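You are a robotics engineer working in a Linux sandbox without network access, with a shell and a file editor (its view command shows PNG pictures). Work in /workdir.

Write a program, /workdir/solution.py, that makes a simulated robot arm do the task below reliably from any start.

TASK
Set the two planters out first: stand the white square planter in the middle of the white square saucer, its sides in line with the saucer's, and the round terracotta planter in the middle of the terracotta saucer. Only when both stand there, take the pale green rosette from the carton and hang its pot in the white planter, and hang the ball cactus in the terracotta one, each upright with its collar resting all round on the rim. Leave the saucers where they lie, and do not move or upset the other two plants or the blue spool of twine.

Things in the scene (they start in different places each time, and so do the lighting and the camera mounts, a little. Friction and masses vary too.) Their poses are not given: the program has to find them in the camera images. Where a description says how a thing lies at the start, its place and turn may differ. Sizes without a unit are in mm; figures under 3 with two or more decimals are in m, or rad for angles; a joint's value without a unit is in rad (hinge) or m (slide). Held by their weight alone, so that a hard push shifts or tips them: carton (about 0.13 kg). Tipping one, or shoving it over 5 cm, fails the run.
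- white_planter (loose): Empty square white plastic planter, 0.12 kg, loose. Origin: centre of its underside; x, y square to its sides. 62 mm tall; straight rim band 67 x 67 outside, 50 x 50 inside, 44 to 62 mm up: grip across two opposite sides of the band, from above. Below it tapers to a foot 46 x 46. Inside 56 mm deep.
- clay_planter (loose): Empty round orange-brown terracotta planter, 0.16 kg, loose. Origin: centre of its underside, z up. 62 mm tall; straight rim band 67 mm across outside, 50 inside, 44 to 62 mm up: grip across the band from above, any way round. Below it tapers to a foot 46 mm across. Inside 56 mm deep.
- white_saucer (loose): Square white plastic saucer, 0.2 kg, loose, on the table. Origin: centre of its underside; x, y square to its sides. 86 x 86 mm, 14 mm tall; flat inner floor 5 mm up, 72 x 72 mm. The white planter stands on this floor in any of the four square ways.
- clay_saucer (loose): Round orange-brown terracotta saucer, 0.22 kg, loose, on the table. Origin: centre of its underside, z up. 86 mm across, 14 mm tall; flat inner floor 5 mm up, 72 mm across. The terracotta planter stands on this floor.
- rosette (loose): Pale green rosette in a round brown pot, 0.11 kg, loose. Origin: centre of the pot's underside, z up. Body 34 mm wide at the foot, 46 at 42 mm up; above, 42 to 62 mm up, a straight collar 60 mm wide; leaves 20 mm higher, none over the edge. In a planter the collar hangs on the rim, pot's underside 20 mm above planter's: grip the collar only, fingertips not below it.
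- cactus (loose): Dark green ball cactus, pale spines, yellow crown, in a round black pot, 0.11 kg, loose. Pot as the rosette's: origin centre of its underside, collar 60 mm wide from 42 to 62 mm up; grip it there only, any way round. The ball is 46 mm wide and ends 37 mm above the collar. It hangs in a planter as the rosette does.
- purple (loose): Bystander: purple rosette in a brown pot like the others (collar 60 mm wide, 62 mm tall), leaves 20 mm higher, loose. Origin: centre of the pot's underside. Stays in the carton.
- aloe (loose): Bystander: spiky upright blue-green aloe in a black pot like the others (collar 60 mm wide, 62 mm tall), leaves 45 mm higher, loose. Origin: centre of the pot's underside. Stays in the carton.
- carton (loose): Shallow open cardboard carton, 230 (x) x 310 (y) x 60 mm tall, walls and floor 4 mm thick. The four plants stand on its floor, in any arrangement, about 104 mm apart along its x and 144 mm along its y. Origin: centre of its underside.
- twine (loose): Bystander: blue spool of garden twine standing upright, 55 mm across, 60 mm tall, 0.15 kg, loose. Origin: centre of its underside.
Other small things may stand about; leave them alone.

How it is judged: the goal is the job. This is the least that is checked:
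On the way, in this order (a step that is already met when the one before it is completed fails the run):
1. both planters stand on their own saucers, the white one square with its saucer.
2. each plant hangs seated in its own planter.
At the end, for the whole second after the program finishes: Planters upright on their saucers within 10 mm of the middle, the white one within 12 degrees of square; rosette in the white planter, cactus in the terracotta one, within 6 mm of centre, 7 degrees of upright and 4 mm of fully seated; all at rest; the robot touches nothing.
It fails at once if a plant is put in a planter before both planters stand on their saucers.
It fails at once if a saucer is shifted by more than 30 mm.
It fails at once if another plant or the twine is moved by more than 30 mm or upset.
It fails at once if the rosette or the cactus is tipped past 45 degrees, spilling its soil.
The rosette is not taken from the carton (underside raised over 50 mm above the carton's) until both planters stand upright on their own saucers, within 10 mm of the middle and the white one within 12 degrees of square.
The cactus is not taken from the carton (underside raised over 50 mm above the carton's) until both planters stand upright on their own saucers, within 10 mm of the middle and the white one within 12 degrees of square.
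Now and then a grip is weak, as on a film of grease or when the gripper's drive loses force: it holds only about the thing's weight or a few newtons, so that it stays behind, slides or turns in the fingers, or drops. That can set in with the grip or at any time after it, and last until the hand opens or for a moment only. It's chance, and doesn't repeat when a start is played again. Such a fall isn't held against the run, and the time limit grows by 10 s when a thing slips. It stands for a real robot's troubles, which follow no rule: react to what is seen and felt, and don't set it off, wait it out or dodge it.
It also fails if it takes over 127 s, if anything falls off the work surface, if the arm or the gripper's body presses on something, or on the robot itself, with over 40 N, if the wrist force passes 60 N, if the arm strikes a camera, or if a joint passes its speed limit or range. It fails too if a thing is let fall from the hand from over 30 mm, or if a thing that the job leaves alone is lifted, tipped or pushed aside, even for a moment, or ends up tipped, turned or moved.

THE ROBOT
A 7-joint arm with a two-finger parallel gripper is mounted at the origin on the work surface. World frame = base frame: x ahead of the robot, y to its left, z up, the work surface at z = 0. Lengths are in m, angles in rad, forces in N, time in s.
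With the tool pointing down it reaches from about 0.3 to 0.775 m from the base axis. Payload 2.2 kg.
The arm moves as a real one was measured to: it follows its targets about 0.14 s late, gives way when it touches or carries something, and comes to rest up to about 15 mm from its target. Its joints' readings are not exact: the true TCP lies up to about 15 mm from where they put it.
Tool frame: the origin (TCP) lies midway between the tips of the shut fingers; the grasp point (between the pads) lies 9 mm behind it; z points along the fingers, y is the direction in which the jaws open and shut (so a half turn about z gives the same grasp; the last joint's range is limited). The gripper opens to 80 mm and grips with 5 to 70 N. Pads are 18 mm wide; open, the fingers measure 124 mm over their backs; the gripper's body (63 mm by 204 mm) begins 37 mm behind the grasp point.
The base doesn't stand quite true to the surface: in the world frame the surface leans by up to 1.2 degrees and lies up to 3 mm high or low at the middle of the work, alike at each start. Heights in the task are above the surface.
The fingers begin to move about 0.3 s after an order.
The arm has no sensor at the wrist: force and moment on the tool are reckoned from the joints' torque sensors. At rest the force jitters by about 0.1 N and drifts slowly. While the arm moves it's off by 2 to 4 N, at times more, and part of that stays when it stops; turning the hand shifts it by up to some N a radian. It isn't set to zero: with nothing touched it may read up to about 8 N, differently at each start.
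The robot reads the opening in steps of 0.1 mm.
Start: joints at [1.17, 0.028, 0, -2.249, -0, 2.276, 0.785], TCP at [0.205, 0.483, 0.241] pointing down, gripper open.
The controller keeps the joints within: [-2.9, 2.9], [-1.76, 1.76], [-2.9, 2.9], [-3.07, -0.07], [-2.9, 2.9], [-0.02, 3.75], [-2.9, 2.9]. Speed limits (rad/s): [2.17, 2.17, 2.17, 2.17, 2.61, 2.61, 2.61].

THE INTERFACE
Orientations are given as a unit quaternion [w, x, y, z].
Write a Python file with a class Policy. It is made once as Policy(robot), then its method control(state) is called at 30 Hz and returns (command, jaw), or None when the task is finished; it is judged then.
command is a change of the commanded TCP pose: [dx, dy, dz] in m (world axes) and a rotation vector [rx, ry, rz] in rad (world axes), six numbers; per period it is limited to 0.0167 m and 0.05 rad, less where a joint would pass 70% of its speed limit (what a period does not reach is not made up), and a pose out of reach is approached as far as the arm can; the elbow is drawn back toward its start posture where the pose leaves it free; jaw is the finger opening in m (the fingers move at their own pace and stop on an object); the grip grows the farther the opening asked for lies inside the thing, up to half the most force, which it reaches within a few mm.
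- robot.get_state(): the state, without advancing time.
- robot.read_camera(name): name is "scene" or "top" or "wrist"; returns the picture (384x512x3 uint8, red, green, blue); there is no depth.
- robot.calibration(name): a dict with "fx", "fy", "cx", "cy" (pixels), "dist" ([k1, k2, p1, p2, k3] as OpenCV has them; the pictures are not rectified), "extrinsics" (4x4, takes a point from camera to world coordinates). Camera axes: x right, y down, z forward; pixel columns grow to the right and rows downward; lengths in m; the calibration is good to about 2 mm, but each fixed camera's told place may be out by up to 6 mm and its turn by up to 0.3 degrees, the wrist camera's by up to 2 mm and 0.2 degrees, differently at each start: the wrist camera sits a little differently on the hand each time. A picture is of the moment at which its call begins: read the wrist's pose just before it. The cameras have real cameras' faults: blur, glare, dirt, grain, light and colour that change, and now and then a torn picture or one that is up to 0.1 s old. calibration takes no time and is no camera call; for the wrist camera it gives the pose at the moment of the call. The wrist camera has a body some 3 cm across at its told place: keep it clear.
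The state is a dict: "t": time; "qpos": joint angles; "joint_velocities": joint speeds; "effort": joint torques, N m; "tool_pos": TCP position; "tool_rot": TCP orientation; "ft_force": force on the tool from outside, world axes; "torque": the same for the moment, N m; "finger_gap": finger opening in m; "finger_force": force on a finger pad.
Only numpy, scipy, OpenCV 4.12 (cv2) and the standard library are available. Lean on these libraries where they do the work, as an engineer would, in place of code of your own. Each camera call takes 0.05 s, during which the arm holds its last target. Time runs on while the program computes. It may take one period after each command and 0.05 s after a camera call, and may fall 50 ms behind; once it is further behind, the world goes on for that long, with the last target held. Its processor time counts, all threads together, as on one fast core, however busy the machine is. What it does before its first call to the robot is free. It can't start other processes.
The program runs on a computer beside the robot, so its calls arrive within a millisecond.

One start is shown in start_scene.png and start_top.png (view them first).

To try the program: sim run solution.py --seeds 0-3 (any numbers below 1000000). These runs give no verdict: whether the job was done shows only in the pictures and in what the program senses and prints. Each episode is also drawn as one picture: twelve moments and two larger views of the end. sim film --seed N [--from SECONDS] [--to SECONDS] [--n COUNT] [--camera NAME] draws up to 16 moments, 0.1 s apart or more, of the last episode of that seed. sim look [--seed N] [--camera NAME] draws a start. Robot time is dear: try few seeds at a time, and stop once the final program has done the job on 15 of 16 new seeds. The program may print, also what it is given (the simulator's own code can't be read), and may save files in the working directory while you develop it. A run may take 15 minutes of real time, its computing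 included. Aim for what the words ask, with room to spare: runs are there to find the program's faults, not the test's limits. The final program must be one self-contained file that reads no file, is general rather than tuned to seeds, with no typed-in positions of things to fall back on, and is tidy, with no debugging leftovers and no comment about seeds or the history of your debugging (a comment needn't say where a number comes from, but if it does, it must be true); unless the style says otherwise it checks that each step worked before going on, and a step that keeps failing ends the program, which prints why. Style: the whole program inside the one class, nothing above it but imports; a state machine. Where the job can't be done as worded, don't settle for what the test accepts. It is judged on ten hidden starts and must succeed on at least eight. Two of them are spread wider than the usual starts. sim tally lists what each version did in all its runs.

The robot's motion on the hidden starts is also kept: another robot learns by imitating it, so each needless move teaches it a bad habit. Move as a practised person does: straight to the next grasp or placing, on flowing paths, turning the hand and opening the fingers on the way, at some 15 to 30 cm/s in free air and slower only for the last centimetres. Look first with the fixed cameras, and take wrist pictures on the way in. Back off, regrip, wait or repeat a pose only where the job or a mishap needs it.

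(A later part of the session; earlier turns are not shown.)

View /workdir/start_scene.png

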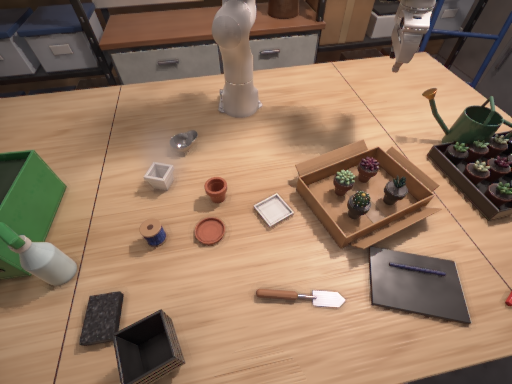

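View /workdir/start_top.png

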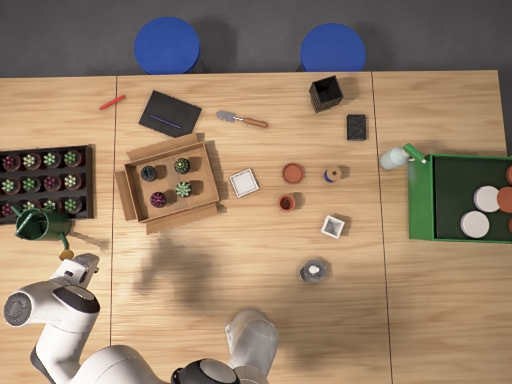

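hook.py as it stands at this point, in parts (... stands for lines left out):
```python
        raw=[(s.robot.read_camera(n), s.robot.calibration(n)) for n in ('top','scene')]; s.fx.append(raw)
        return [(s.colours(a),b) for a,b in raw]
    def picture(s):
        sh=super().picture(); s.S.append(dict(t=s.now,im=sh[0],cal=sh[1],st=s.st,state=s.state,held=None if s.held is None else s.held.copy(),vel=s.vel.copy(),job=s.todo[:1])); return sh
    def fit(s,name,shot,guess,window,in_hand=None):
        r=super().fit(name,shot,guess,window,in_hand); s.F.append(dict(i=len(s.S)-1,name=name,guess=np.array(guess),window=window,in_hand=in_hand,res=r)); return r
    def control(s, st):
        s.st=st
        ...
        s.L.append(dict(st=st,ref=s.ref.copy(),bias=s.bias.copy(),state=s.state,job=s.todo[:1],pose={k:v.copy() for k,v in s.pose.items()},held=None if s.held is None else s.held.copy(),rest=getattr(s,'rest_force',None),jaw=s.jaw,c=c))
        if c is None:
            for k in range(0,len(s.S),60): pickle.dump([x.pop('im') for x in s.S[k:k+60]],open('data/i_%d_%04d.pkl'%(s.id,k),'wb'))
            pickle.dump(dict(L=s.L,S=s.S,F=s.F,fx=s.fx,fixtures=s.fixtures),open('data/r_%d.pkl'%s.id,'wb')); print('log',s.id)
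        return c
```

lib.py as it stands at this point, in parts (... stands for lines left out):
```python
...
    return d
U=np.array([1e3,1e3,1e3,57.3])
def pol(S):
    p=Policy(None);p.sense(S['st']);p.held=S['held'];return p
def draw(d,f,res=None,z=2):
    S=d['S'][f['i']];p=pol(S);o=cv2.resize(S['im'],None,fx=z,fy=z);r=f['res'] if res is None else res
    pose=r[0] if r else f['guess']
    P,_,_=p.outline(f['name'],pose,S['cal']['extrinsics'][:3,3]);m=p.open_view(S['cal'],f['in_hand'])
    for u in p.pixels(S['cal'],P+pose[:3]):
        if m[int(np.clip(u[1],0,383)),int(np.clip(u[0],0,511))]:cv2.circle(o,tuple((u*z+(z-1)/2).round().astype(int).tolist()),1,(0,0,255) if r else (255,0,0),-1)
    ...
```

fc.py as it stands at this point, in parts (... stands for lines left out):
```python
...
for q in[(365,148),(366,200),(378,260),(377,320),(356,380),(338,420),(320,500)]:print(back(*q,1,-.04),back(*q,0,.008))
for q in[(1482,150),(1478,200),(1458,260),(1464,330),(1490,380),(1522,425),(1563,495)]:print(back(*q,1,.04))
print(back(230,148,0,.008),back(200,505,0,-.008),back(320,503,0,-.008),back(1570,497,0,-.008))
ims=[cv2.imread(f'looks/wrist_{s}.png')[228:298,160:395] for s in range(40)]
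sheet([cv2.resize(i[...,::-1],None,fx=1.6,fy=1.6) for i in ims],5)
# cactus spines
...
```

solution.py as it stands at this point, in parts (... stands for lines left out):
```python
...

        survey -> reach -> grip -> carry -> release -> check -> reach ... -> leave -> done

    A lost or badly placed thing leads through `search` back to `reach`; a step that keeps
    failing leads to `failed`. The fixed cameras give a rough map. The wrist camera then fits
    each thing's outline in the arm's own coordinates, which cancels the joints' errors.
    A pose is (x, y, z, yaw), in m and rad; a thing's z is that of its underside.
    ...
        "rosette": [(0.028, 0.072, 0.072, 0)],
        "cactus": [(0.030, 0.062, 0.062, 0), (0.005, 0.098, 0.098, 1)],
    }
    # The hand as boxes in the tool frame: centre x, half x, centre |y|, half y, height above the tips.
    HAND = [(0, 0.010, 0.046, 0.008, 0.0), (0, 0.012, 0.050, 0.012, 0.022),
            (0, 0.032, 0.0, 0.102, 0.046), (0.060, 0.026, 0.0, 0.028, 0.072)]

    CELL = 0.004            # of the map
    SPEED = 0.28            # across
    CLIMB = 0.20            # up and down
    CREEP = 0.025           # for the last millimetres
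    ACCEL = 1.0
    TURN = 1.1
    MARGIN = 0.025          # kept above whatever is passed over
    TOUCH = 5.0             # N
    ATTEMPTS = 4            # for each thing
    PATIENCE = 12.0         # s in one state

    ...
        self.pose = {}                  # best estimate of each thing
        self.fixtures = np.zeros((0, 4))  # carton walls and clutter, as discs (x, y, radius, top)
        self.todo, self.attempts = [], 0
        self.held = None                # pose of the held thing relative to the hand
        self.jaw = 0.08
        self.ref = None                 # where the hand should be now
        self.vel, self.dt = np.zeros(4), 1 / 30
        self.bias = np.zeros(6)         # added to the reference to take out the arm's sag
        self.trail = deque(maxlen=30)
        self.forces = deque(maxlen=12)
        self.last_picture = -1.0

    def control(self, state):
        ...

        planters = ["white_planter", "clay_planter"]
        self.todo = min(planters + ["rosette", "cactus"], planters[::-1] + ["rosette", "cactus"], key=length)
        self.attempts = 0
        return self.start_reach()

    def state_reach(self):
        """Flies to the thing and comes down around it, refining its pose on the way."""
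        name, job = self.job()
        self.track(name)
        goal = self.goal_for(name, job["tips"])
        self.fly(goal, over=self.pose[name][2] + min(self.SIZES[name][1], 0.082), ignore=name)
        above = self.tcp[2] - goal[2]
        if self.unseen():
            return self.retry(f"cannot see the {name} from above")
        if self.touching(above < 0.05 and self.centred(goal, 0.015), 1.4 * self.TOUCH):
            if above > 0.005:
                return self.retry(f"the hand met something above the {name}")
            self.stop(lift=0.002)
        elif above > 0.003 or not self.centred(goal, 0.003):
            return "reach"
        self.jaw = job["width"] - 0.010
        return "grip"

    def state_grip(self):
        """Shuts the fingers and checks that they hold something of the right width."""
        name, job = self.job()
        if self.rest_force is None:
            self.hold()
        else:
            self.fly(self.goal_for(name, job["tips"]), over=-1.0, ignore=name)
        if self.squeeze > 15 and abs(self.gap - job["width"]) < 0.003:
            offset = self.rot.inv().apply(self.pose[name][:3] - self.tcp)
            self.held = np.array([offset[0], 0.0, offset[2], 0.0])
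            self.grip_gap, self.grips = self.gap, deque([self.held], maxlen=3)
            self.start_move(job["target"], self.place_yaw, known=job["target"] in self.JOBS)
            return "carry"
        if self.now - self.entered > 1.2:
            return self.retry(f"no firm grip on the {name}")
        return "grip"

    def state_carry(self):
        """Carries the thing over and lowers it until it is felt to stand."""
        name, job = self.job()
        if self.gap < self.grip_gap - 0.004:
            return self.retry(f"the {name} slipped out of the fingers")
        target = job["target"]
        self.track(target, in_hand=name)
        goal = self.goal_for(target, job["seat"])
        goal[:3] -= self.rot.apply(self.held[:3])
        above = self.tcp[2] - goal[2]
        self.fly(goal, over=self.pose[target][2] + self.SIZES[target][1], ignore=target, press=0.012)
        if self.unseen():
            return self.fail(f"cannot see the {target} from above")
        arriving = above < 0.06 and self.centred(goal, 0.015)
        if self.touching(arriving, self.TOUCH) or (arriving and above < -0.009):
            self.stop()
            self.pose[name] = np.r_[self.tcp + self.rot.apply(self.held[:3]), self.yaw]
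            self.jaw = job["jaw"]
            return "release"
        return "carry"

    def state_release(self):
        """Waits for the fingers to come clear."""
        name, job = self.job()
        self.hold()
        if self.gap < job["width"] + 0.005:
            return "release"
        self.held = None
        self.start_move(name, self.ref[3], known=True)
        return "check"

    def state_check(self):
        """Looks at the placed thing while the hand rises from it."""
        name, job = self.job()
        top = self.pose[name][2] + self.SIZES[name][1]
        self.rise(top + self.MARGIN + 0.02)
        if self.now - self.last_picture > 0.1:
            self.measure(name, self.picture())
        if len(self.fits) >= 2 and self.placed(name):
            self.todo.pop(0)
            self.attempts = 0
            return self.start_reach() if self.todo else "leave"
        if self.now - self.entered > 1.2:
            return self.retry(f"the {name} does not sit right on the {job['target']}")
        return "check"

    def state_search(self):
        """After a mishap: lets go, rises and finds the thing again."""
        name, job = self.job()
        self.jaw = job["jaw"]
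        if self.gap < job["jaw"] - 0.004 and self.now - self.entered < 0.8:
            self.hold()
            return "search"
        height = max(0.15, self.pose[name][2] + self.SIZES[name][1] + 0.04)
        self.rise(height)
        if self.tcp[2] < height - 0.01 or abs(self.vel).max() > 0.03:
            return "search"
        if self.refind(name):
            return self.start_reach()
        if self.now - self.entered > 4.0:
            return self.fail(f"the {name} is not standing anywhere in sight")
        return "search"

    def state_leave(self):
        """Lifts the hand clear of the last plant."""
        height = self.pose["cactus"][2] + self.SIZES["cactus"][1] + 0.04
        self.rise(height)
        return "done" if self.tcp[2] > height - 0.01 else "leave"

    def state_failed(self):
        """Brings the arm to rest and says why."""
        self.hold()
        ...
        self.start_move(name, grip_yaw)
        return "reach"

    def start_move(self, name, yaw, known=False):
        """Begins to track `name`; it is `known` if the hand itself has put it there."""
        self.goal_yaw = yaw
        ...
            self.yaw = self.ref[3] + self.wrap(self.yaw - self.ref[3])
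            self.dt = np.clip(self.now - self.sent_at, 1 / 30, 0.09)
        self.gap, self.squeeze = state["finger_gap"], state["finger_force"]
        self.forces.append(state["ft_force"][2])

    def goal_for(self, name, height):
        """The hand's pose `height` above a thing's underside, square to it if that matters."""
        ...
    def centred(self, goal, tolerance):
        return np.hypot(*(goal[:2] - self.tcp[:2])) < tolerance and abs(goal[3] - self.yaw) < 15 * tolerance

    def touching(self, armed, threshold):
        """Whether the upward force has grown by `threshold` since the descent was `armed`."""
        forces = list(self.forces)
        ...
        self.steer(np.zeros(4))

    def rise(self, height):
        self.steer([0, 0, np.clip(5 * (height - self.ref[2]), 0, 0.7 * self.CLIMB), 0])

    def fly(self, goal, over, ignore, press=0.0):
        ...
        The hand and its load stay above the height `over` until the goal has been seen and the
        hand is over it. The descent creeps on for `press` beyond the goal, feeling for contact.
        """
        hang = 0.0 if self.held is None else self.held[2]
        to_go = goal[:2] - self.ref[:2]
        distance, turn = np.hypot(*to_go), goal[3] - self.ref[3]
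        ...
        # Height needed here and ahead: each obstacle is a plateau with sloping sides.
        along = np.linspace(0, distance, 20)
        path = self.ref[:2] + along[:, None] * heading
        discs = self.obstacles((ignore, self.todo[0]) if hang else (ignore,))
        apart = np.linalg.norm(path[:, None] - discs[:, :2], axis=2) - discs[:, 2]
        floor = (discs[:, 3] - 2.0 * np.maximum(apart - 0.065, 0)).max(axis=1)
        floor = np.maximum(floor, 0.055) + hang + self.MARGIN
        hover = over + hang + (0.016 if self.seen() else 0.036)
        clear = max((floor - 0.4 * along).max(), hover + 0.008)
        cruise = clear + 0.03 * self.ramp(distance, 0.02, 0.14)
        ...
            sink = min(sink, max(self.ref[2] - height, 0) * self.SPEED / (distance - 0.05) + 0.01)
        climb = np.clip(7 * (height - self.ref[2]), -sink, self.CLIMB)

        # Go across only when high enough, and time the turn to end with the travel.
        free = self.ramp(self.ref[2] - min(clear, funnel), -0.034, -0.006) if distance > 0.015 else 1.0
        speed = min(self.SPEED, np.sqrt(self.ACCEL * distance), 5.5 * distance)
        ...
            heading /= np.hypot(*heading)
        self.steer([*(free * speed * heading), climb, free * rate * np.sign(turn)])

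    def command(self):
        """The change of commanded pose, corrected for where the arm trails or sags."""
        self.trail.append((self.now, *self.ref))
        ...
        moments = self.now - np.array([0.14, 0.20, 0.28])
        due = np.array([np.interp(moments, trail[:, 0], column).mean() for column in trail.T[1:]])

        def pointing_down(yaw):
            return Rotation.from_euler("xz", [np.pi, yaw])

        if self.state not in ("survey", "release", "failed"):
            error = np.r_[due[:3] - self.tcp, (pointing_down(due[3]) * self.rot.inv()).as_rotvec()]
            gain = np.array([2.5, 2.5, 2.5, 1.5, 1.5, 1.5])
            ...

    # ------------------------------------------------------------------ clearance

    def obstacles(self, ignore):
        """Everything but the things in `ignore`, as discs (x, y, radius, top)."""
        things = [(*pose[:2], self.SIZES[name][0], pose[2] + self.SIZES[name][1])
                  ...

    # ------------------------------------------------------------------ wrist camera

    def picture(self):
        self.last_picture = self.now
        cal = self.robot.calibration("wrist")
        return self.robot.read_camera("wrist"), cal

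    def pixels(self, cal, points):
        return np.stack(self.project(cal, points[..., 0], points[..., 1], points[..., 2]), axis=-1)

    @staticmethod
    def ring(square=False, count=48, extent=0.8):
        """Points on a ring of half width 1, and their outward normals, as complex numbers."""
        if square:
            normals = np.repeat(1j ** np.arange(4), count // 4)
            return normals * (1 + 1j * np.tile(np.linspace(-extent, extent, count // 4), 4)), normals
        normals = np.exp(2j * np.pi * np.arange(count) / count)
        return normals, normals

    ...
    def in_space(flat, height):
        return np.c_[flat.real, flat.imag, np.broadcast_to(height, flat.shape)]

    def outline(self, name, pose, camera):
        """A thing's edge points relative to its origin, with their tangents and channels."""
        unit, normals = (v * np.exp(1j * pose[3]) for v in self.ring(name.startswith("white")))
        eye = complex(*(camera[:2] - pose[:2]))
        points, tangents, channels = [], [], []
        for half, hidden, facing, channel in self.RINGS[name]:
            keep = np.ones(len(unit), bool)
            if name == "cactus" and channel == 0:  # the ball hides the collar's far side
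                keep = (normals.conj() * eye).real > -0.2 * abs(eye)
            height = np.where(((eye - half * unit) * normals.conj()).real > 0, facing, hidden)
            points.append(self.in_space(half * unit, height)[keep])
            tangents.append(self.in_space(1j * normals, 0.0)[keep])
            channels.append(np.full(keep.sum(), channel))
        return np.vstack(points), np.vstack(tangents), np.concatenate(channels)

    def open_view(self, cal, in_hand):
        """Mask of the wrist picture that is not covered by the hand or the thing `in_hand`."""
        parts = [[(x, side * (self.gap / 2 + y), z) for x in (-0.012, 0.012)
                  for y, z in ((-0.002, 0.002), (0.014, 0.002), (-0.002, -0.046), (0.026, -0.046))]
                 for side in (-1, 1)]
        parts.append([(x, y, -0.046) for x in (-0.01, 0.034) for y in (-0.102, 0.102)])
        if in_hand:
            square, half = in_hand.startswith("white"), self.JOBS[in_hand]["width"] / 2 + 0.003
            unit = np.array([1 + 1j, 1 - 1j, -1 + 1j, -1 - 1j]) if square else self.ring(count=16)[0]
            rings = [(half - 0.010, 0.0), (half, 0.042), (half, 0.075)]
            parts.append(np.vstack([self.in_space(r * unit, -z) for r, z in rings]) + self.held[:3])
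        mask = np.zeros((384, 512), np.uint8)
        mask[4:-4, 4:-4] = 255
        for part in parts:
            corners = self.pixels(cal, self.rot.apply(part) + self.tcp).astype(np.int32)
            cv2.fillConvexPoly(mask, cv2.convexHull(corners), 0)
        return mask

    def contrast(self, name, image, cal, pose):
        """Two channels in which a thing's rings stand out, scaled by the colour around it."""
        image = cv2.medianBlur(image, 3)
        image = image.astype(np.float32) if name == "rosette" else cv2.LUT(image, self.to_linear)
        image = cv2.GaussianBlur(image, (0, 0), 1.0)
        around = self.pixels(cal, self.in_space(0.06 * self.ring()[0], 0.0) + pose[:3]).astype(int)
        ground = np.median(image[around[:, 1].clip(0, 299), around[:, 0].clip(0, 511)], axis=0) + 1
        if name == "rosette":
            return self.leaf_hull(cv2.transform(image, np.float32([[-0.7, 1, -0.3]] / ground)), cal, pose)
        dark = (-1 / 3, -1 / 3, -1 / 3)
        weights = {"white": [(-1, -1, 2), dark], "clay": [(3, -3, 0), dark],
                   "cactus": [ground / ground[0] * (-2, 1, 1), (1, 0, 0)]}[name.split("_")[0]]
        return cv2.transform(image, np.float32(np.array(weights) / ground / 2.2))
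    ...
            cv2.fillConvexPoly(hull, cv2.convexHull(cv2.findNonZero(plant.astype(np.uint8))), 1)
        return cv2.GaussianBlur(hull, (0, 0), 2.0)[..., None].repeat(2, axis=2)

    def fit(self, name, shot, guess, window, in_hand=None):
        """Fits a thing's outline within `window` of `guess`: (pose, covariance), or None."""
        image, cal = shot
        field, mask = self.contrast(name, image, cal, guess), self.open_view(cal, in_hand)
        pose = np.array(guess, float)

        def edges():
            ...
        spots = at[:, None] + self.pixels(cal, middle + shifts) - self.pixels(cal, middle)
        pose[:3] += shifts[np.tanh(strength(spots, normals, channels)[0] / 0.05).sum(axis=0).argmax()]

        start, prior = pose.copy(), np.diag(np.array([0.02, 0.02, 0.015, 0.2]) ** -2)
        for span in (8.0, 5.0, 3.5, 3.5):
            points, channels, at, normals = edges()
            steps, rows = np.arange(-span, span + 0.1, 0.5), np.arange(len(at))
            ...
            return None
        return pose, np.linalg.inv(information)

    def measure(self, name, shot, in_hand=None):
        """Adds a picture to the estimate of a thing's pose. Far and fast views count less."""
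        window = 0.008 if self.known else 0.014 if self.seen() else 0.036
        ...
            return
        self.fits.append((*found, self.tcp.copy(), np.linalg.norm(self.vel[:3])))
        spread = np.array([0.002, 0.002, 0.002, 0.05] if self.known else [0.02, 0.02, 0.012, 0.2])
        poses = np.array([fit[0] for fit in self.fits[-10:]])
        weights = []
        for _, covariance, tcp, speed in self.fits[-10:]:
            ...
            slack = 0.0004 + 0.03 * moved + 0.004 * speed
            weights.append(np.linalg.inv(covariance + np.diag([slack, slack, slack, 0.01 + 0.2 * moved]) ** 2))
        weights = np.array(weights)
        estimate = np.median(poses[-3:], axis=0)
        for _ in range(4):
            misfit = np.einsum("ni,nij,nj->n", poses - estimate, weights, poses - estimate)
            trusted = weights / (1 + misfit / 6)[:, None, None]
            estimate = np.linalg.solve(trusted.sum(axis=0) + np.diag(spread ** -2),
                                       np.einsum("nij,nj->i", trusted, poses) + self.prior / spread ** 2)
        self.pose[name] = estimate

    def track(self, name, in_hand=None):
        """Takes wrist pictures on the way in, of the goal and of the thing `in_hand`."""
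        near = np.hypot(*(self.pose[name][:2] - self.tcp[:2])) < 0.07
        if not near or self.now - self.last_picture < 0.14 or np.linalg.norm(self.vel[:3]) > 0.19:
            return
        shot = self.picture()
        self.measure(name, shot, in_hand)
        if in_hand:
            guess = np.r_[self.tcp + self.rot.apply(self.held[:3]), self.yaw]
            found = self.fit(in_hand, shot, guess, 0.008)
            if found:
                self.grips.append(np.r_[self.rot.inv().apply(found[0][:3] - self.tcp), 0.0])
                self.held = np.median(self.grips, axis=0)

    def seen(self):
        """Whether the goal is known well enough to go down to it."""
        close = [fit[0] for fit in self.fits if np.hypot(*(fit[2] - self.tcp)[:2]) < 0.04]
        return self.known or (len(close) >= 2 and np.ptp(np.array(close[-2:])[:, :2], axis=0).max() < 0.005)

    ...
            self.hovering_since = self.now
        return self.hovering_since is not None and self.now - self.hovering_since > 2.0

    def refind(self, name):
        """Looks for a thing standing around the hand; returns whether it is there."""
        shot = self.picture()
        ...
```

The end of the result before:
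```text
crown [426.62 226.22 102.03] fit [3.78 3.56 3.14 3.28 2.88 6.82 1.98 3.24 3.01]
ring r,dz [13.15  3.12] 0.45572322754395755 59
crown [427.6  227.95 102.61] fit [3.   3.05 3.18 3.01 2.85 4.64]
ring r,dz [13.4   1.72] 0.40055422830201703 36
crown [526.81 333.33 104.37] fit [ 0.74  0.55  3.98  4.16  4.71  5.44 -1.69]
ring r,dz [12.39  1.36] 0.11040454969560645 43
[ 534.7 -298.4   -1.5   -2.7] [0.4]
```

```bash
cd /workdir; python3 - <<'E'
s=open('solution.py').read()
def between(a,b,new):
    global s
    i=s.index(a);j=s.index(b,i);s=s[:i]+new+s[j:]
def rep(a,b):
    global s
    assert a in s,a
    s=s.replace(a,b)
rep('''    A lost or badly placed thing leads through `search` back to `reach`; a step that keeps
    failing leads to `failed`.''','''    A lost or badly placed thing leads through `search` back to `reach`, a load that lands on a
    rim through `reaim` back to `carry`, and a step that keeps failing to `failed`.
   ''')
rep('''    # The hand as boxes''','''    # Lowest height of the fingertips over a thing's underside at which its outline is trusted.
    VIEW = {"white_saucer": 0.062, "clay_saucer": 0.062, "white_planter": 0.070, "clay_planter": 0.070,
            "rosette": 0.082, "cactus": 0.076}
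    # Edges of a pad's silhouette in the wrist camera, in mm: x, y beyond the pad's face, z.
    PAD_EDGES = [((5.0, 7.0, -1.4), (5.0, 1.5, -1.4)), ((4.2, 0.0, -1.6), (1.6, 0.0, -2.2)),
                 ((-5.0, 0.0, -1.0), (-9.0, 0.0, -3.0)), ((-9.2, 0.0, -4.0), (-9.4, 0.0, -8.0)),
                 ((-9.0, 0.0, -12.8), (-9.9, 0.0, -16.8)), ((-10.0, 1.0, -17.7), (-10.0, 6.0, -17.7))]
    # The hand as boxes''')
rep('''    CELL = 0.004 ''','''    # The arm: links as (a, d, alpha), and a spring model of how it trails its target, fitted to
    # its logged motion: stiffness at the joints and at the tool, joint friction and damping.
    LINKS = [(0, 0.333, 0), (0, 0, -np.pi / 2), (0, 0.316, np.pi / 2), (0.0825, 0, np.pi / 2),
             (-0.0825, 0.384, -np.pi / 2), (0, 0, np.pi / 2), (0.088, 0, np.pi / 2)]
    JOINT_STIFFNESS = np.diag([40.0, 30, 50, 25, 35, 25, 10])
    TOOL_STIFFNESS = np.diag([400.0, 400, 400, 15, 15, 15])
    FRICTION = np.array([0.45, 0.85, 0.25, 0.6, 0.85, 0.35, 0.28])
    DAMPING = np.array([0.0, 3.2, 0.0, 2.7, 0.0, 0.0, 0.1])

    CELL = 0.004 ''')
rep("CREEP = 0.025 ","CREEP = 0.028 ")
rep('''        self.trail = deque(maxlen=30)
        self.forces = deque(maxlen=12)
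''','''        self.drag = np.zeros(7)         # the way each joint's friction is loaded, -1 to 1
        self.trail = deque(maxlen=30)   # recent references
        self.felt = deque(maxlen=12)    # recent (time, height, upward force)
        self.mount_errors = []          # of the wrist camera, in the tool frame
''')
rep('''        self.attempts = 0
        return self.start_reach()

    def state_reach''','''        self.attempts = 0
        self.picture()
        return self.start_reach()

    def state_reach''')
between("    def state_reach","    def state_release",'''    def state_reach(self):
        """Flies to the thing and comes down around it, refining its pose on the way."""
        name, job = self.job()
        self.track(name)
        goal = self.goal_for(name, job["tips"])
        self.fly(goal, name)
        above = self.tcp[2] - goal[2]
        if self.unseen():
            return self.retry(f"cannot see the {name} from above")
        if self.push(above < 0.05 and self.centred(goal, 0.015)) > self.BUMP:
            if above > 0.006:
                return self.retry(f"the hand met something above the {name}")
            self.stop()
            goal[2] = self.tcp[2] + 0.001
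        elif above > 0.004 or not self.centred(goal, 0.003):
            return "reach"
        self.grip_pose, self.jaw = goal, job["width"] - 0.010
        return "grip"

    def state_grip(self):
        """Shuts the fingers and checks that they hold something of the right width."""
        name, job = self.job()
        self.steer(np.clip(7 * (self.grip_pose - self.ref), -self.CREEP, self.CREEP))
        if self.squeeze > 15 and abs(self.gap - job["width"]) < 0.003:
            self.held = self.rot.inv().apply(self.pose[name][:3] - self.tcp) * [1, 0, 1]
            self.grip_gap = self.gap
            self.start_move(job["target"], self.place_yaw, known=job["target"] in self.JOBS)
            return "carry"
        if self.now - self.entered > 1.0:
            return self.retry(f"no firm grip on the {name}")
        return "grip"

    def state_carry(self):
        """Carries the thing over and lowers it until it is felt to stand."""
        name, job = self.job()
        target = job["target"]
        if self.gap < self.grip_gap - 0.004:
            return self.retry(f"the {name} slipped out of the fingers")
        if not self.known:
            self.track(target)
        goal = self.goal_for(target, job["seat"])
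        goal[:3] -= self.rot.apply(self.held)
        self.fly(goal, target, press=0.02)
        above = self.tcp[2] - goal[2]
        if self.unseen():
            return self.fail(f"cannot see the {target} from above")
        arriving = above < 0.06 and self.vel[2] <= 0 and self.centred(goal, 0.015)
        push = self.push(arriving)
        if above > 0.012 and push > self.BUMP:
            self.stop()
            self.start_move(target, self.ref[3])
            return self.setback(f"the {name} landed on the {target}'s rim", "reaim")
        if arriving and above < 0.012 and (push > self.BUMP or self.stalled() or above < -0.010):
            self.stop()
            self.pose[name] = np.r_[self.tcp + self.rot.apply(self.held), self.yaw]
            self.jaw = job["jaw"]
            return "release"
        return "carry"

    def state_reaim(self):
        """Lifts the load back and aside, so that the camera sees the whole target again."""
        name, job = self.job()
        target = job["target"]
        if self.gap < self.grip_gap - 0.004:
            return self.retry(f"the {name} slipped out of the fingers")
        height = max(self.top(target), self.obstacles((name,), within=0.12)[:, 3].max()) + self.held[2] + self.MARGIN
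        aside = self.pose[target][:2] - self.rot.apply([0.055, 0, 0])[:2] - self.ref[:2]
        free = self.ramp(self.ref[2] - height, -0.02, -0.01)
        self.steer(np.clip([*(4 * free * aside), 5 * (height - self.ref[2]), 0], -0.15, 0.15))
        if np.hypot(*aside) < 0.006:
            self.measure(target, self.picture())
        if len(self.fits) < 3 and self.now - self.entered < 3.0:
            return "reaim"
        self.start_move(target, self.ref[3], known=True)
        return "carry"

''')
between("    def state_check","    def state_failed",'''    def state_check(self):
        """Looks at the placed thing while the hand rises from it."""
        name, job = self.job()
        self.rise(self.top(name) + 0.06)
        self.track(name, every=0.1)
        if len(self.fits) >= 3 and self.placed(name):
            return self.next_job()
        if self.now - self.entered > 1.8:
            return self.retry(f"the {name} does not sit right on the {job['target']}")
        return "check"

    def state_search(self):
        """After a mishap: lets go, rises and finds the thing again."""
        name, job = self.job()
        self.jaw = job["jaw"]
        waited = self.now - self.entered
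        if self.gap < job["width"] + 0.005 and waited < 1.0:
            self.hold()
            return "search"
        height = self.top(name) + 0.05 if waited < 2.5 else 0.26
        self.rise(height + 0.01)
        if self.tcp[2] < height - 0.01 or abs(self.vel).max() > 0.06:
            return "search"
        if self.refind(name, wide=waited > 2.5):
            return self.next_job() if self.placed(name) else self.start_reach()
        if waited > 6.0:
            return self.fail(f"the {name} is not standing anywhere in sight")
        return "search"

    def state_leave(self):
        """Lets the hand come to rest clear of the last plant."""
        self.hold()
        return "leave" if self.now - self.entered < 0.3 else "done"

''')
between("    def start_move","    def fail",'''    def next_job(self):
        self.todo.pop(0)
        self.attempts = 0
        return self.start_reach() if self.todo else "leave"

    def start_move(self, name, yaw, known=False):
        """Begins to track `name`; it is `known` if it has been measured where it now stands."""
        self.goal_yaw, self.prior, self.fits = yaw, self.pose[name].copy(), []
        self.known = self.seen = known
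        self.rest_force, self.moved_at = None, self.now

    def setback(self, reason, remedy):
        """Counts a failed step and returns the state that remedies it, while attempts last."""
        print(f"{self.now:.1f} s: {reason}")
        self.attempts += 1
        return remedy if self.attempts < self.ATTEMPTS else self.fail(f"{reason}, after {self.attempts} attempts")

    def retry(self, reason):
        self.held = None
        if self.vel[2] <= 0:
            self.stop()
        return self.setback(reason, "search")

''')
rep('''        self.forces.append(state["ft_force"][2])
''','''        self.joints = state["qpos"]
        self.felt.append((self.now, self.tcp[2], state["ft_force"][2]))

    def top(self, name):
        return self.pose[name][2] + self.SIZES[name][1]
''')
between("    def touching","    def steer",'''    def push(self, armed):
        """How much the upward force has grown since the descent was `armed`."""
        forces = [force for _, _, force in self.felt]
        if not armed:
            self.rest_force = None
            return 0.0
        if self.rest_force is None:
            self.rest_force = np.median(forces[-6:])
        self.rest_force += 0.03 * np.clip(forces[-1] - self.rest_force, -2, 2)
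        return min(forces[-2:]) - self.rest_force

    def stalled(self):
        """Whether the hand has stopped sinking although it is being lowered."""
        times, heights, _ = np.array(self.felt).T
        return self.tcp[2] - self.ref[2] > 0.006 and np.interp(self.now - 0.1, times, heights) - self.tcp[2] < 0.0005

    def stop(self):
        """Ends a descent where the hand is."""
        self.ref[:3], self.vel[:] = self.tcp, 0.0
        self.trail.clear()

''')
rep("0, 0.7 * self.CLIMB), 0])","0, 0.65 * self.CLIMB), 0])")
between("    def fly","        hang = 0.0",'''    def fly(self, goal, name, press=0.0):
        """One step along an arc that clears everything and ends straight down on `goal`.

        The hand and its load stay above the thing `name` until it has been seen and the hand is
        over it. The descent creeps on for `press` beyond the goal, feeling for contact.
        """
''')
rep("discs = self.obstacles((ignore, self.todo[0]) if hang else (ignore,))","discs = self.obstacles((name, self.todo[0]))")
between("        hover = over","        # Go across only",'''        hover = self.top(name) + hang + (0.018 if self.seen else 0.036)
        clear = max((floor - 0.4 * along).max(), hover + 0.008)
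        cruise = clear + 0.03 * self.ramp(distance, 0.01, 0.12)

        # Near the goal the allowed height falls off like a funnel, whose neck opens once centred.
        funnel = hover + 3.0 * max(distance - 0.006, 0.04 * abs(turn) - 0.006, 0)
        height = min(cruise, funnel)
        miss = max(np.hypot(*(goal[:2] - self.tcp[:2])), 0.04 * abs(goal[3] - self.yaw))
        sink = min(self.CLIMB, self.CREEP + 2.5 * max(self.ref[2] - goal[2] - 0.006, 0))
        if self.seen and distance < 0.006 and miss < 0.016:
            height = goal[2] - press
            room = self.tcp[2] - hang - self.top(name)
            if room > -0.004:
                tolerance = 0.003 + 0.3 * max(room - 0.012, 0)
                sink *= 1 - self.ramp(miss, tolerance, tolerance + 0.004)
        elif distance > 0.10:
            sink = min(sink, max(self.ref[2] - height, 0) * self.SPEED / (distance - 0.05) + 0.01)
        climb = np.clip(7 * (height - self.ref[2]), -sink, self.CLIMB)

''')
between("    def command","        def pointing_down",'''    def jacobian(self):
        """Tool velocity (linear, angular) for unit speed of each joint."""
        frame, axes, origins = np.eye(4), [], []
        for (a, d, alpha), angle in zip(self.LINKS, self.joints):
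            c, s, ca, sa = np.cos(angle), np.sin(angle), np.cos(alpha), np.sin(alpha)
            frame = frame @ [[c, -s, 0, a], [s * ca, c * ca, -sa, -sa * d], [s * sa, c * sa, ca, ca * d], [0, 0, 0, 1]]
            axes.append(frame[:3, 2])
            origins.append(frame[:3, 3])
        return np.c_[np.cross(axes, self.tcp - origins), axes].T

    def lead(self):
        """How far the target must lead the hand to overcome the joints' friction and damping."""
        jacobian = self.jacobian()
        speeds = np.linalg.pinv(jacobian) @ np.r_[self.vel[:3], 0, 0, self.vel[3]]
        self.drag += (np.sign(speeds) - self.drag) * (1 - np.exp(-abs(speeds) * self.dt / 0.003))
        stiffness = self.JOINT_STIFFNESS + jacobian.T @ self.TOOL_STIFFNESS @ jacobian
        return jacobian @ np.linalg.solve(stiffness, self.FRICTION * self.drag + self.DAMPING * speeds)

    def command(self):
        """The change of commanded pose, corrected for where the arm trails or sags."""
        self.trail.append((self.now, *self.ref))
        trail = np.array(self.trail)
        moments = self.now - np.array([0.11, 0.16, 0.21])
        due = np.array([np.interp(moments, trail[:, 0], column).mean() for column in trail.T[1:]])

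''')
between('''        if self.state not in ("survey"''',"        shift *=",'''        if self.state not in ("survey", "grip", "release", "failed"):
            error = np.r_[due[:3] - self.tcp, (pointing_down(due[3]) * self.rot.inv()).as_rotvec()]
            gain = np.array([2.5, 2.5, 2.5, 1.5, 1.5, 1.5]) / (1 + np.linalg.norm(self.vel[:3]) / 0.1)
            limit = np.array([0.02, 0.02, 0.02, 0.05, 0.05, 0.08])
            self.bias = np.clip(self.bias + gain * self.dt * np.clip(error, -limit / 3, limit / 3), -limit, limit)

        position, rotation = self.sent
        offset = self.bias + self.lead()
        shift = self.ref[:3] + offset[:3] - position
        twist = (Rotation.from_rotvec(offset[3:]) * pointing_down(self.ref[3]) * rotation.inv()).as_rotvec()
''')
between("    def obstacles","        dx, dy =",'''    def obstacles(self, ignore, around=None, within=np.inf):
        """Everything but the things in `ignore`, as discs (x, y, radius, top)."""
        things = [(*pose[:2], self.SIZES[name][0], self.top(name))
                  for name, pose in self.pose.items() if name not in ignore]
        discs = np.vstack([things, self.fixtures])
        return discs[np.hypot(*(discs[:, :2] - (self.tcp if around is None else around)[:2]).T) - discs[:, 2] < within]

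    def crowding(self, point, yaws, ignore):
        """For each yaw, a cost that grows as the open hand at `point` comes near anything."""
        discs = self.obstacles(ignore, point, within=0.18)
''')
rep("    TOUCH = 5.0             # N\n","    BUMP = 5.5              # N, a force that means contact\n")
rep("self.held = None                # pose of the held thing relative to the hand","self.held = None                # the held thing's underside, in the tool frame")
between("    def picture","    def pixels",'''    def picture(self):
        """A wrist picture and its calibration, corrected by where the pads appear in it."""
        self.last_picture = self.now
        cal = self.robot.calibration("wrist")
        image = self.robot.read_camera("wrist")
        if self.held is None and self.gap > 0.077 and len(self.mount_errors) < 12:
            pads = self.fit("pads", (image, cal), np.r_[self.tcp, 0.0], 0.004)
            if pads:
                self.mount_errors.append(self.rot.inv().apply(pads[0][:3] - self.tcp))
        extrinsics = np.array(cal["extrinsics"])
        if self.mount_errors:
            extrinsics[:3, 3] -= self.rot.apply(np.median(self.mount_errors, axis=0).clip(-0.0035, 0.0035))
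        return image, dict(cal, extrinsics=extrinsics)

''')
between("    def outline","    def contrast",'''    def outline(self, name, pose, camera):
        """A thing's edge points relative to its origin, with their tangents and channels."""
        if name == "pads":
            ends = np.array(self.PAD_EDGES) / 1000 + [0, self.gap / 2, 0]
            ends = np.vstack([ends[:, ::-1], ends * [1, -1, 1]])
            points = np.linspace(ends[:, 0], ends[:, 1], 4, axis=1).reshape(-1, 3)
            tangents = np.repeat(ends[:, 1] - ends[:, 0], 4, axis=0)
            tangents /= np.linalg.norm(tangents, axis=1, keepdims=True)
            return self.rot.apply(points), self.rot.apply(-tangents), np.ones(len(points), int)
        unit, normals = (v * np.exp(1j * pose[3]) for v in self.ring(name.startswith("white")))
        eye = complex(*(camera[:2] - pose[:2]))
        points, tangents, channels = [], [], []
        for half, hidden, facing, channel in self.RINGS[name]:
            keep = np.ones(len(unit), bool)
            if name == "cactus" and channel == 0:  # only the collar's flanks have a clear edge
                keep = abs((normals.conj() * eye).real / abs(eye) - 0.15) < 0.4
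            height = np.where(((eye - half * unit) * normals.conj()).real > 0, facing, hidden)
            points.append(self.in_space(half * unit, height)[keep])
            tangents.append(self.in_space(1j * normals, 0.0)[keep])
            channels.append(np.full(keep.sum(), channel))
        return np.vstack(points), np.vstack(tangents), np.concatenate(channels)

    def open_view(self, name, cal):
        """Mask of the wrist picture in which neither the hand nor its load hides `name`."""
        parts = [[(x, y, -0.046) for x in (-0.02, 0.016) for y in (-0.102, 0.102)]]
        if name != "pads":
            parts += [[(x, side * (self.gap / 2 + y), z) for x in (-0.011, 0.009)
                       for y, z in ((-0.002, 0.0), (0.014, 0.0), (-0.002, -0.02), (0.01, -0.046), (0.026, -0.046))]
                      for side in (-1, 1)]
        if self.held is not None:
            load, job = self.job()
            half = job["width"] / 2 + 0.003
            unit = self.ring(load.startswith("white"), count=16, extent=1.0)[0]
            rings = [(half - 0.010, 0.0), (half, 0.042), (half, 0.075)]
            parts.append(np.vstack([self.in_space(r * unit, -z) for r, z in rings]) + self.held)
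        mask = np.zeros((384, 512), np.uint8)
        mask[4:-4, 4:-4] = 255
        for part in parts:
            corners = self.pixels(cal, self.rot.apply(part) + self.tcp).astype(np.int32)
            cv2.fillConvexPoly(mask, cv2.convexHull(corners), 0)
        return mask

''')
rep('''        around = self.pixels(cal, self.in_space(0.06 * self.ring()[0], 0.0) + pose[:3]).astype(int)
        ground = np.median(image[around[:, 1].clip(0, 299), around[:, 0].clip(0, 511)], axis=0) + 1
''','''        around = self.pixels(cal, self.in_space(0.08 * self.ring()[0], 0.0) + pose[:3]).astype(int)
        columns, rows = around.clip(0, [511, 383]).T
        clear = mask[rows, columns] > 0
        ground = (np.median(image[rows[clear], columns[clear]], axis=0) if clear.any() else 0 * image[0, 0]) + 1
''')
rep("def contrast(self, name, image, cal, pose):","def contrast(self, name, image, cal, pose, mask):")
rep('''"clay": [(3, -3, 0), dark],''','''"clay": [(3, -3, 0), dark], "pads": [dark, dark],''')
rep("def fit(self, name, shot, guess, window, in_hand=None):","def fit(self, name, shot, guess, window):")
rep('''        field, mask = self.contrast(name, image, cal, guess), self.open_view(cal, in_hand)
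''','''        mask = self.open_view(name, cal)
        field = self.contrast(name, image, cal, guess, mask)
''')
rep("np.array([0.02, 0.02, 0.015, 0.2]) ** -2)","np.array([0.02, 0.02, 0.015, 0.2 if name.startswith(\"white\") else 1e-4]) ** -2)")
rep("for span in (8.0, 5.0, 3.5, 3.5):",'for span in (3.5, 3.0) if name == "pads" else (8.0, 5.0, 3.5, 3.5):')
between("    def measure","        poses = np.array",'''    def measure(self, name, shot):
        """Adds a picture to the estimate of a thing's pose. Far and fast views count less."""
        found = self.fit(name, shot, self.pose[name], 0.014 if self.seen else 0.036)
        if found is None:
            return
        self.fits.append((*found, self.tcp.copy(), np.linalg.norm(self.vel[:3])))
        spread = np.array([0.004, 0.004, 0.002, 0.1] if self.known else [0.02, 0.02, 0.012, 0.2])
''')
rep("estimate = np.median(poses[-3:], axis=0)","estimate = np.median(poses[-3:], axis=0) if len(poses) > 2 else poses[0]")
between("        self.pose[name] = estimate","    def refind",'''        self.pose[name] = estimate
        agreeing = [pose for pose, _, tcp, _ in self.fits
                    if np.hypot(*(tcp - estimate[:3])[:2]) < 0.05 and np.hypot(*(pose - estimate)[:2]) < 0.003]
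        self.seen = self.seen or len(agreeing) >= 2

    def track(self, name, every=0.14):
        """Takes wrist pictures of a thing while the hand passes through where they are good."""
        offset = self.tcp - self.pose[name][:3]
        if (np.hypot(*offset[:2]) < 0.07 and offset[2] > self.VIEW[name]
                and self.now - self.last_picture > every and np.linalg.norm(self.vel[:3]) < 0.19):
            self.measure(name, self.picture())

    def unseen(self):
        """Whether the hand has waited over the goal in vain."""
        if self.seen or np.linalg.norm(self.vel[:3]) > 0.03:
            self.moved_at = self.now
        return self.now - self.moved_at > 2.0

''')
i=s.index("    def refind");s=s[:i]+'''    def refind(self, name, wide):
        """Looks for a thing standing near the hand or, if `wide`, anywhere; returns whether it is."""
        allowed = self.in_reach & (self.from_point(self.tcp) < (0.4 if wide else 0.14))
        for other, pose in self.pose.items():
            if other not in (name, self.JOBS[name]["target"]):
                allowed &= self.from_point(pose) > (0.045 if self.SIZES[other][1] > 0.02 else 0.012)
        image, cal = shot = self.picture()
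        guess, score = self.find([(self.colours(image), cal)], name, allowed)
        guess[2] = self.pose[name][2]
        found = self.fit(name, shot, guess, 0.024) if score > 0.4 else None
        if found:
            self.pose[name] = found[0]
        elif wide:
            guess, score = self.find(self.fixed_views(), name, allowed)
            if score > 0.65:
                self.pose[name] = guess
                return True
        return found is not None
'''
open('solution.py','w').write(s)

h=open('hook.py').read().replace("guess,window,in_hand=None","guess,window").replace("guess,window,in_hand)","guess,window)").replace("in_hand=in_hand,","")
h=h.replace("sh=super().picture(); s.S.append(dict(t=s.now,im=sh[0],cal=sh[1],","s.S.append(dict(t=s.now,").replace("job=s.todo[:1])); return sh","job=s.todo[:1])); sh=super().picture(); s.S[-1].update(im=sh[0],cal=sh[1]); return sh").replace("fixtures=s.fixtures","fixtures=s.fixtures,me=s.mount_errors")
open('hook.py','w').write(h)
l=open('lib.py').read().replace("p.open_view(S['cal'],f['in_hand'])","p.open_view(f['name'],S['cal'])").replace("p.held=S['held'];","p.held=None if S['held'] is None else S['held'][:3];p.todo=S.get('job');")
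open('lib.py','w').write(l)
E
cat > fp.py <<'E'
from lib import *
np.set_printoptions(precision=2)
d=pickle.load(open(glob.glob('data/p0*')[0],'rb'));p=Policy(None);p.sense(d['st']);cal=d['wrist_cal'];R=[];ims=[]
for s in range(40):
    im=cv2.imread(f'looks/wrist_{s}.png')[...,::-1].copy();r=p.fit('pads',(im,cal),np.r_[p.tcp,0],.004)
    if r:R.append(p.rot.inv().apply(r[0][:3]-p.tcp)*1e3)
    else:print(s,'none')
    if s<8:ims.append(draw(dict(S=[dict(st=d['st'],cal=cal,im=im,held=None,t=0,state='')]),dict(i=0,name='pads',res=r,guess=np.r_[p.tcp,0]),z=4)[480:760])
R=np.array(R);print(R.T);print(R.mean(0),R.std(0),(R.max(0)+R.min(0))/2,np.sqrt(np.diag(r[1]))*1e3);sheet(ims,2)
for k in(0,1):
  d=load(k);R=[]
  for S in d['S']:
    if S['held'] is None and S['st']['finger_gap']>.077 and len(R)<12:
        p=pol(S);r=p.fit('pads',(S['im'],S['cal']),np.r_[p.tcp,0],.004)
        if r:R.append(p.rot.inv().apply(r[0][:3]-p.tcp)*1e3)
  print(np.array(R).T)
E
python3 fp.py
```

View /workdir/m.png

```text
[[-0.93 -0.95 -1.32  0.09  0.3   0.77  0.18  0.26 -0.15 -0.   -1.19 -1.39  0.79 -0.08 -0.57  0.56 -0.61  1.09 -0.91 -0.73  0.48  0.53 -0.24  0.02  1.66 -0.87 -1.31 -0.19  1.01 -1.21 -1.13  1.12  0.18  1.48 -0.95 -1.08
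  -0.17  3.61 -0.61  0.94]
 [ 0.09 -2.25 -0.73 -0.8  -0.69 -0.35 -0.23 -1.38 -1.72 -0.06 -2.13 -0.17 -1.1   0.02 -0.42 -2.76 -1.35 -1.28 -0.61 -1.92 -0.81 -0.92 -0.62 -0.79 -2.27 -2.21 -1.29  0.27 -1.91 -0.73 -0.83  0.44 -1.07 -0.72 -1.86 -0.44
  -0.19  0.58 -0.66 -0.08]
 [ 0.28  0.75  1.3   0.57  2.72  2.22 -0.19  1.4   0.74  0.35  2.42  1.38 -0.02  0.4   0.59  0.06 -0.04  0.05 -0.18  1.14  0.95  0.66  1.85 -0.52  1.51  0.88  0.65  1.84  2.03  0.21  1.93  1.28  0.44  1.63  0.97  2.54
   2.12 -2.4   0.56  1.08]]
[-0.04 -0.9   0.9 ] [1.02 0.81 0.97] [ 1.11 -1.09  0.16] [0.25 0.45 0.53 0.1 ]
[[-0.49 -0.44 -0.35 -0.38 -0.56 -0.57 -0.55 -0.51 -0.98  0.99 -0.49 -0.5 ]
 [-2.32 -2.27 -2.3  -2.27 -2.27 -2.28 -2.26 -2.21 -2.35 -1.55 -2.26 -2.26]
 [ 0.78  1.26  1.03  1.03  0.8   0.8   0.61  0.47  0.89 -0.96  0.87  0.83]]
[[-1.17 -1.09 -1.2  -1.07 -1.03 -0.95 -0.9  -0.94 -1.07 -0.95 -1.12 -1.03]
 [-0.77 -0.8  -0.76 -0.79 -0.73 -0.83 -0.88 -0.91 -0.9  -0.74 -0.73 -0.73]
 [ 1.16  0.99  1.02  1.02  1.04  0.81  0.85  0.86  1.32  0.76  1.01  1.13]]
```

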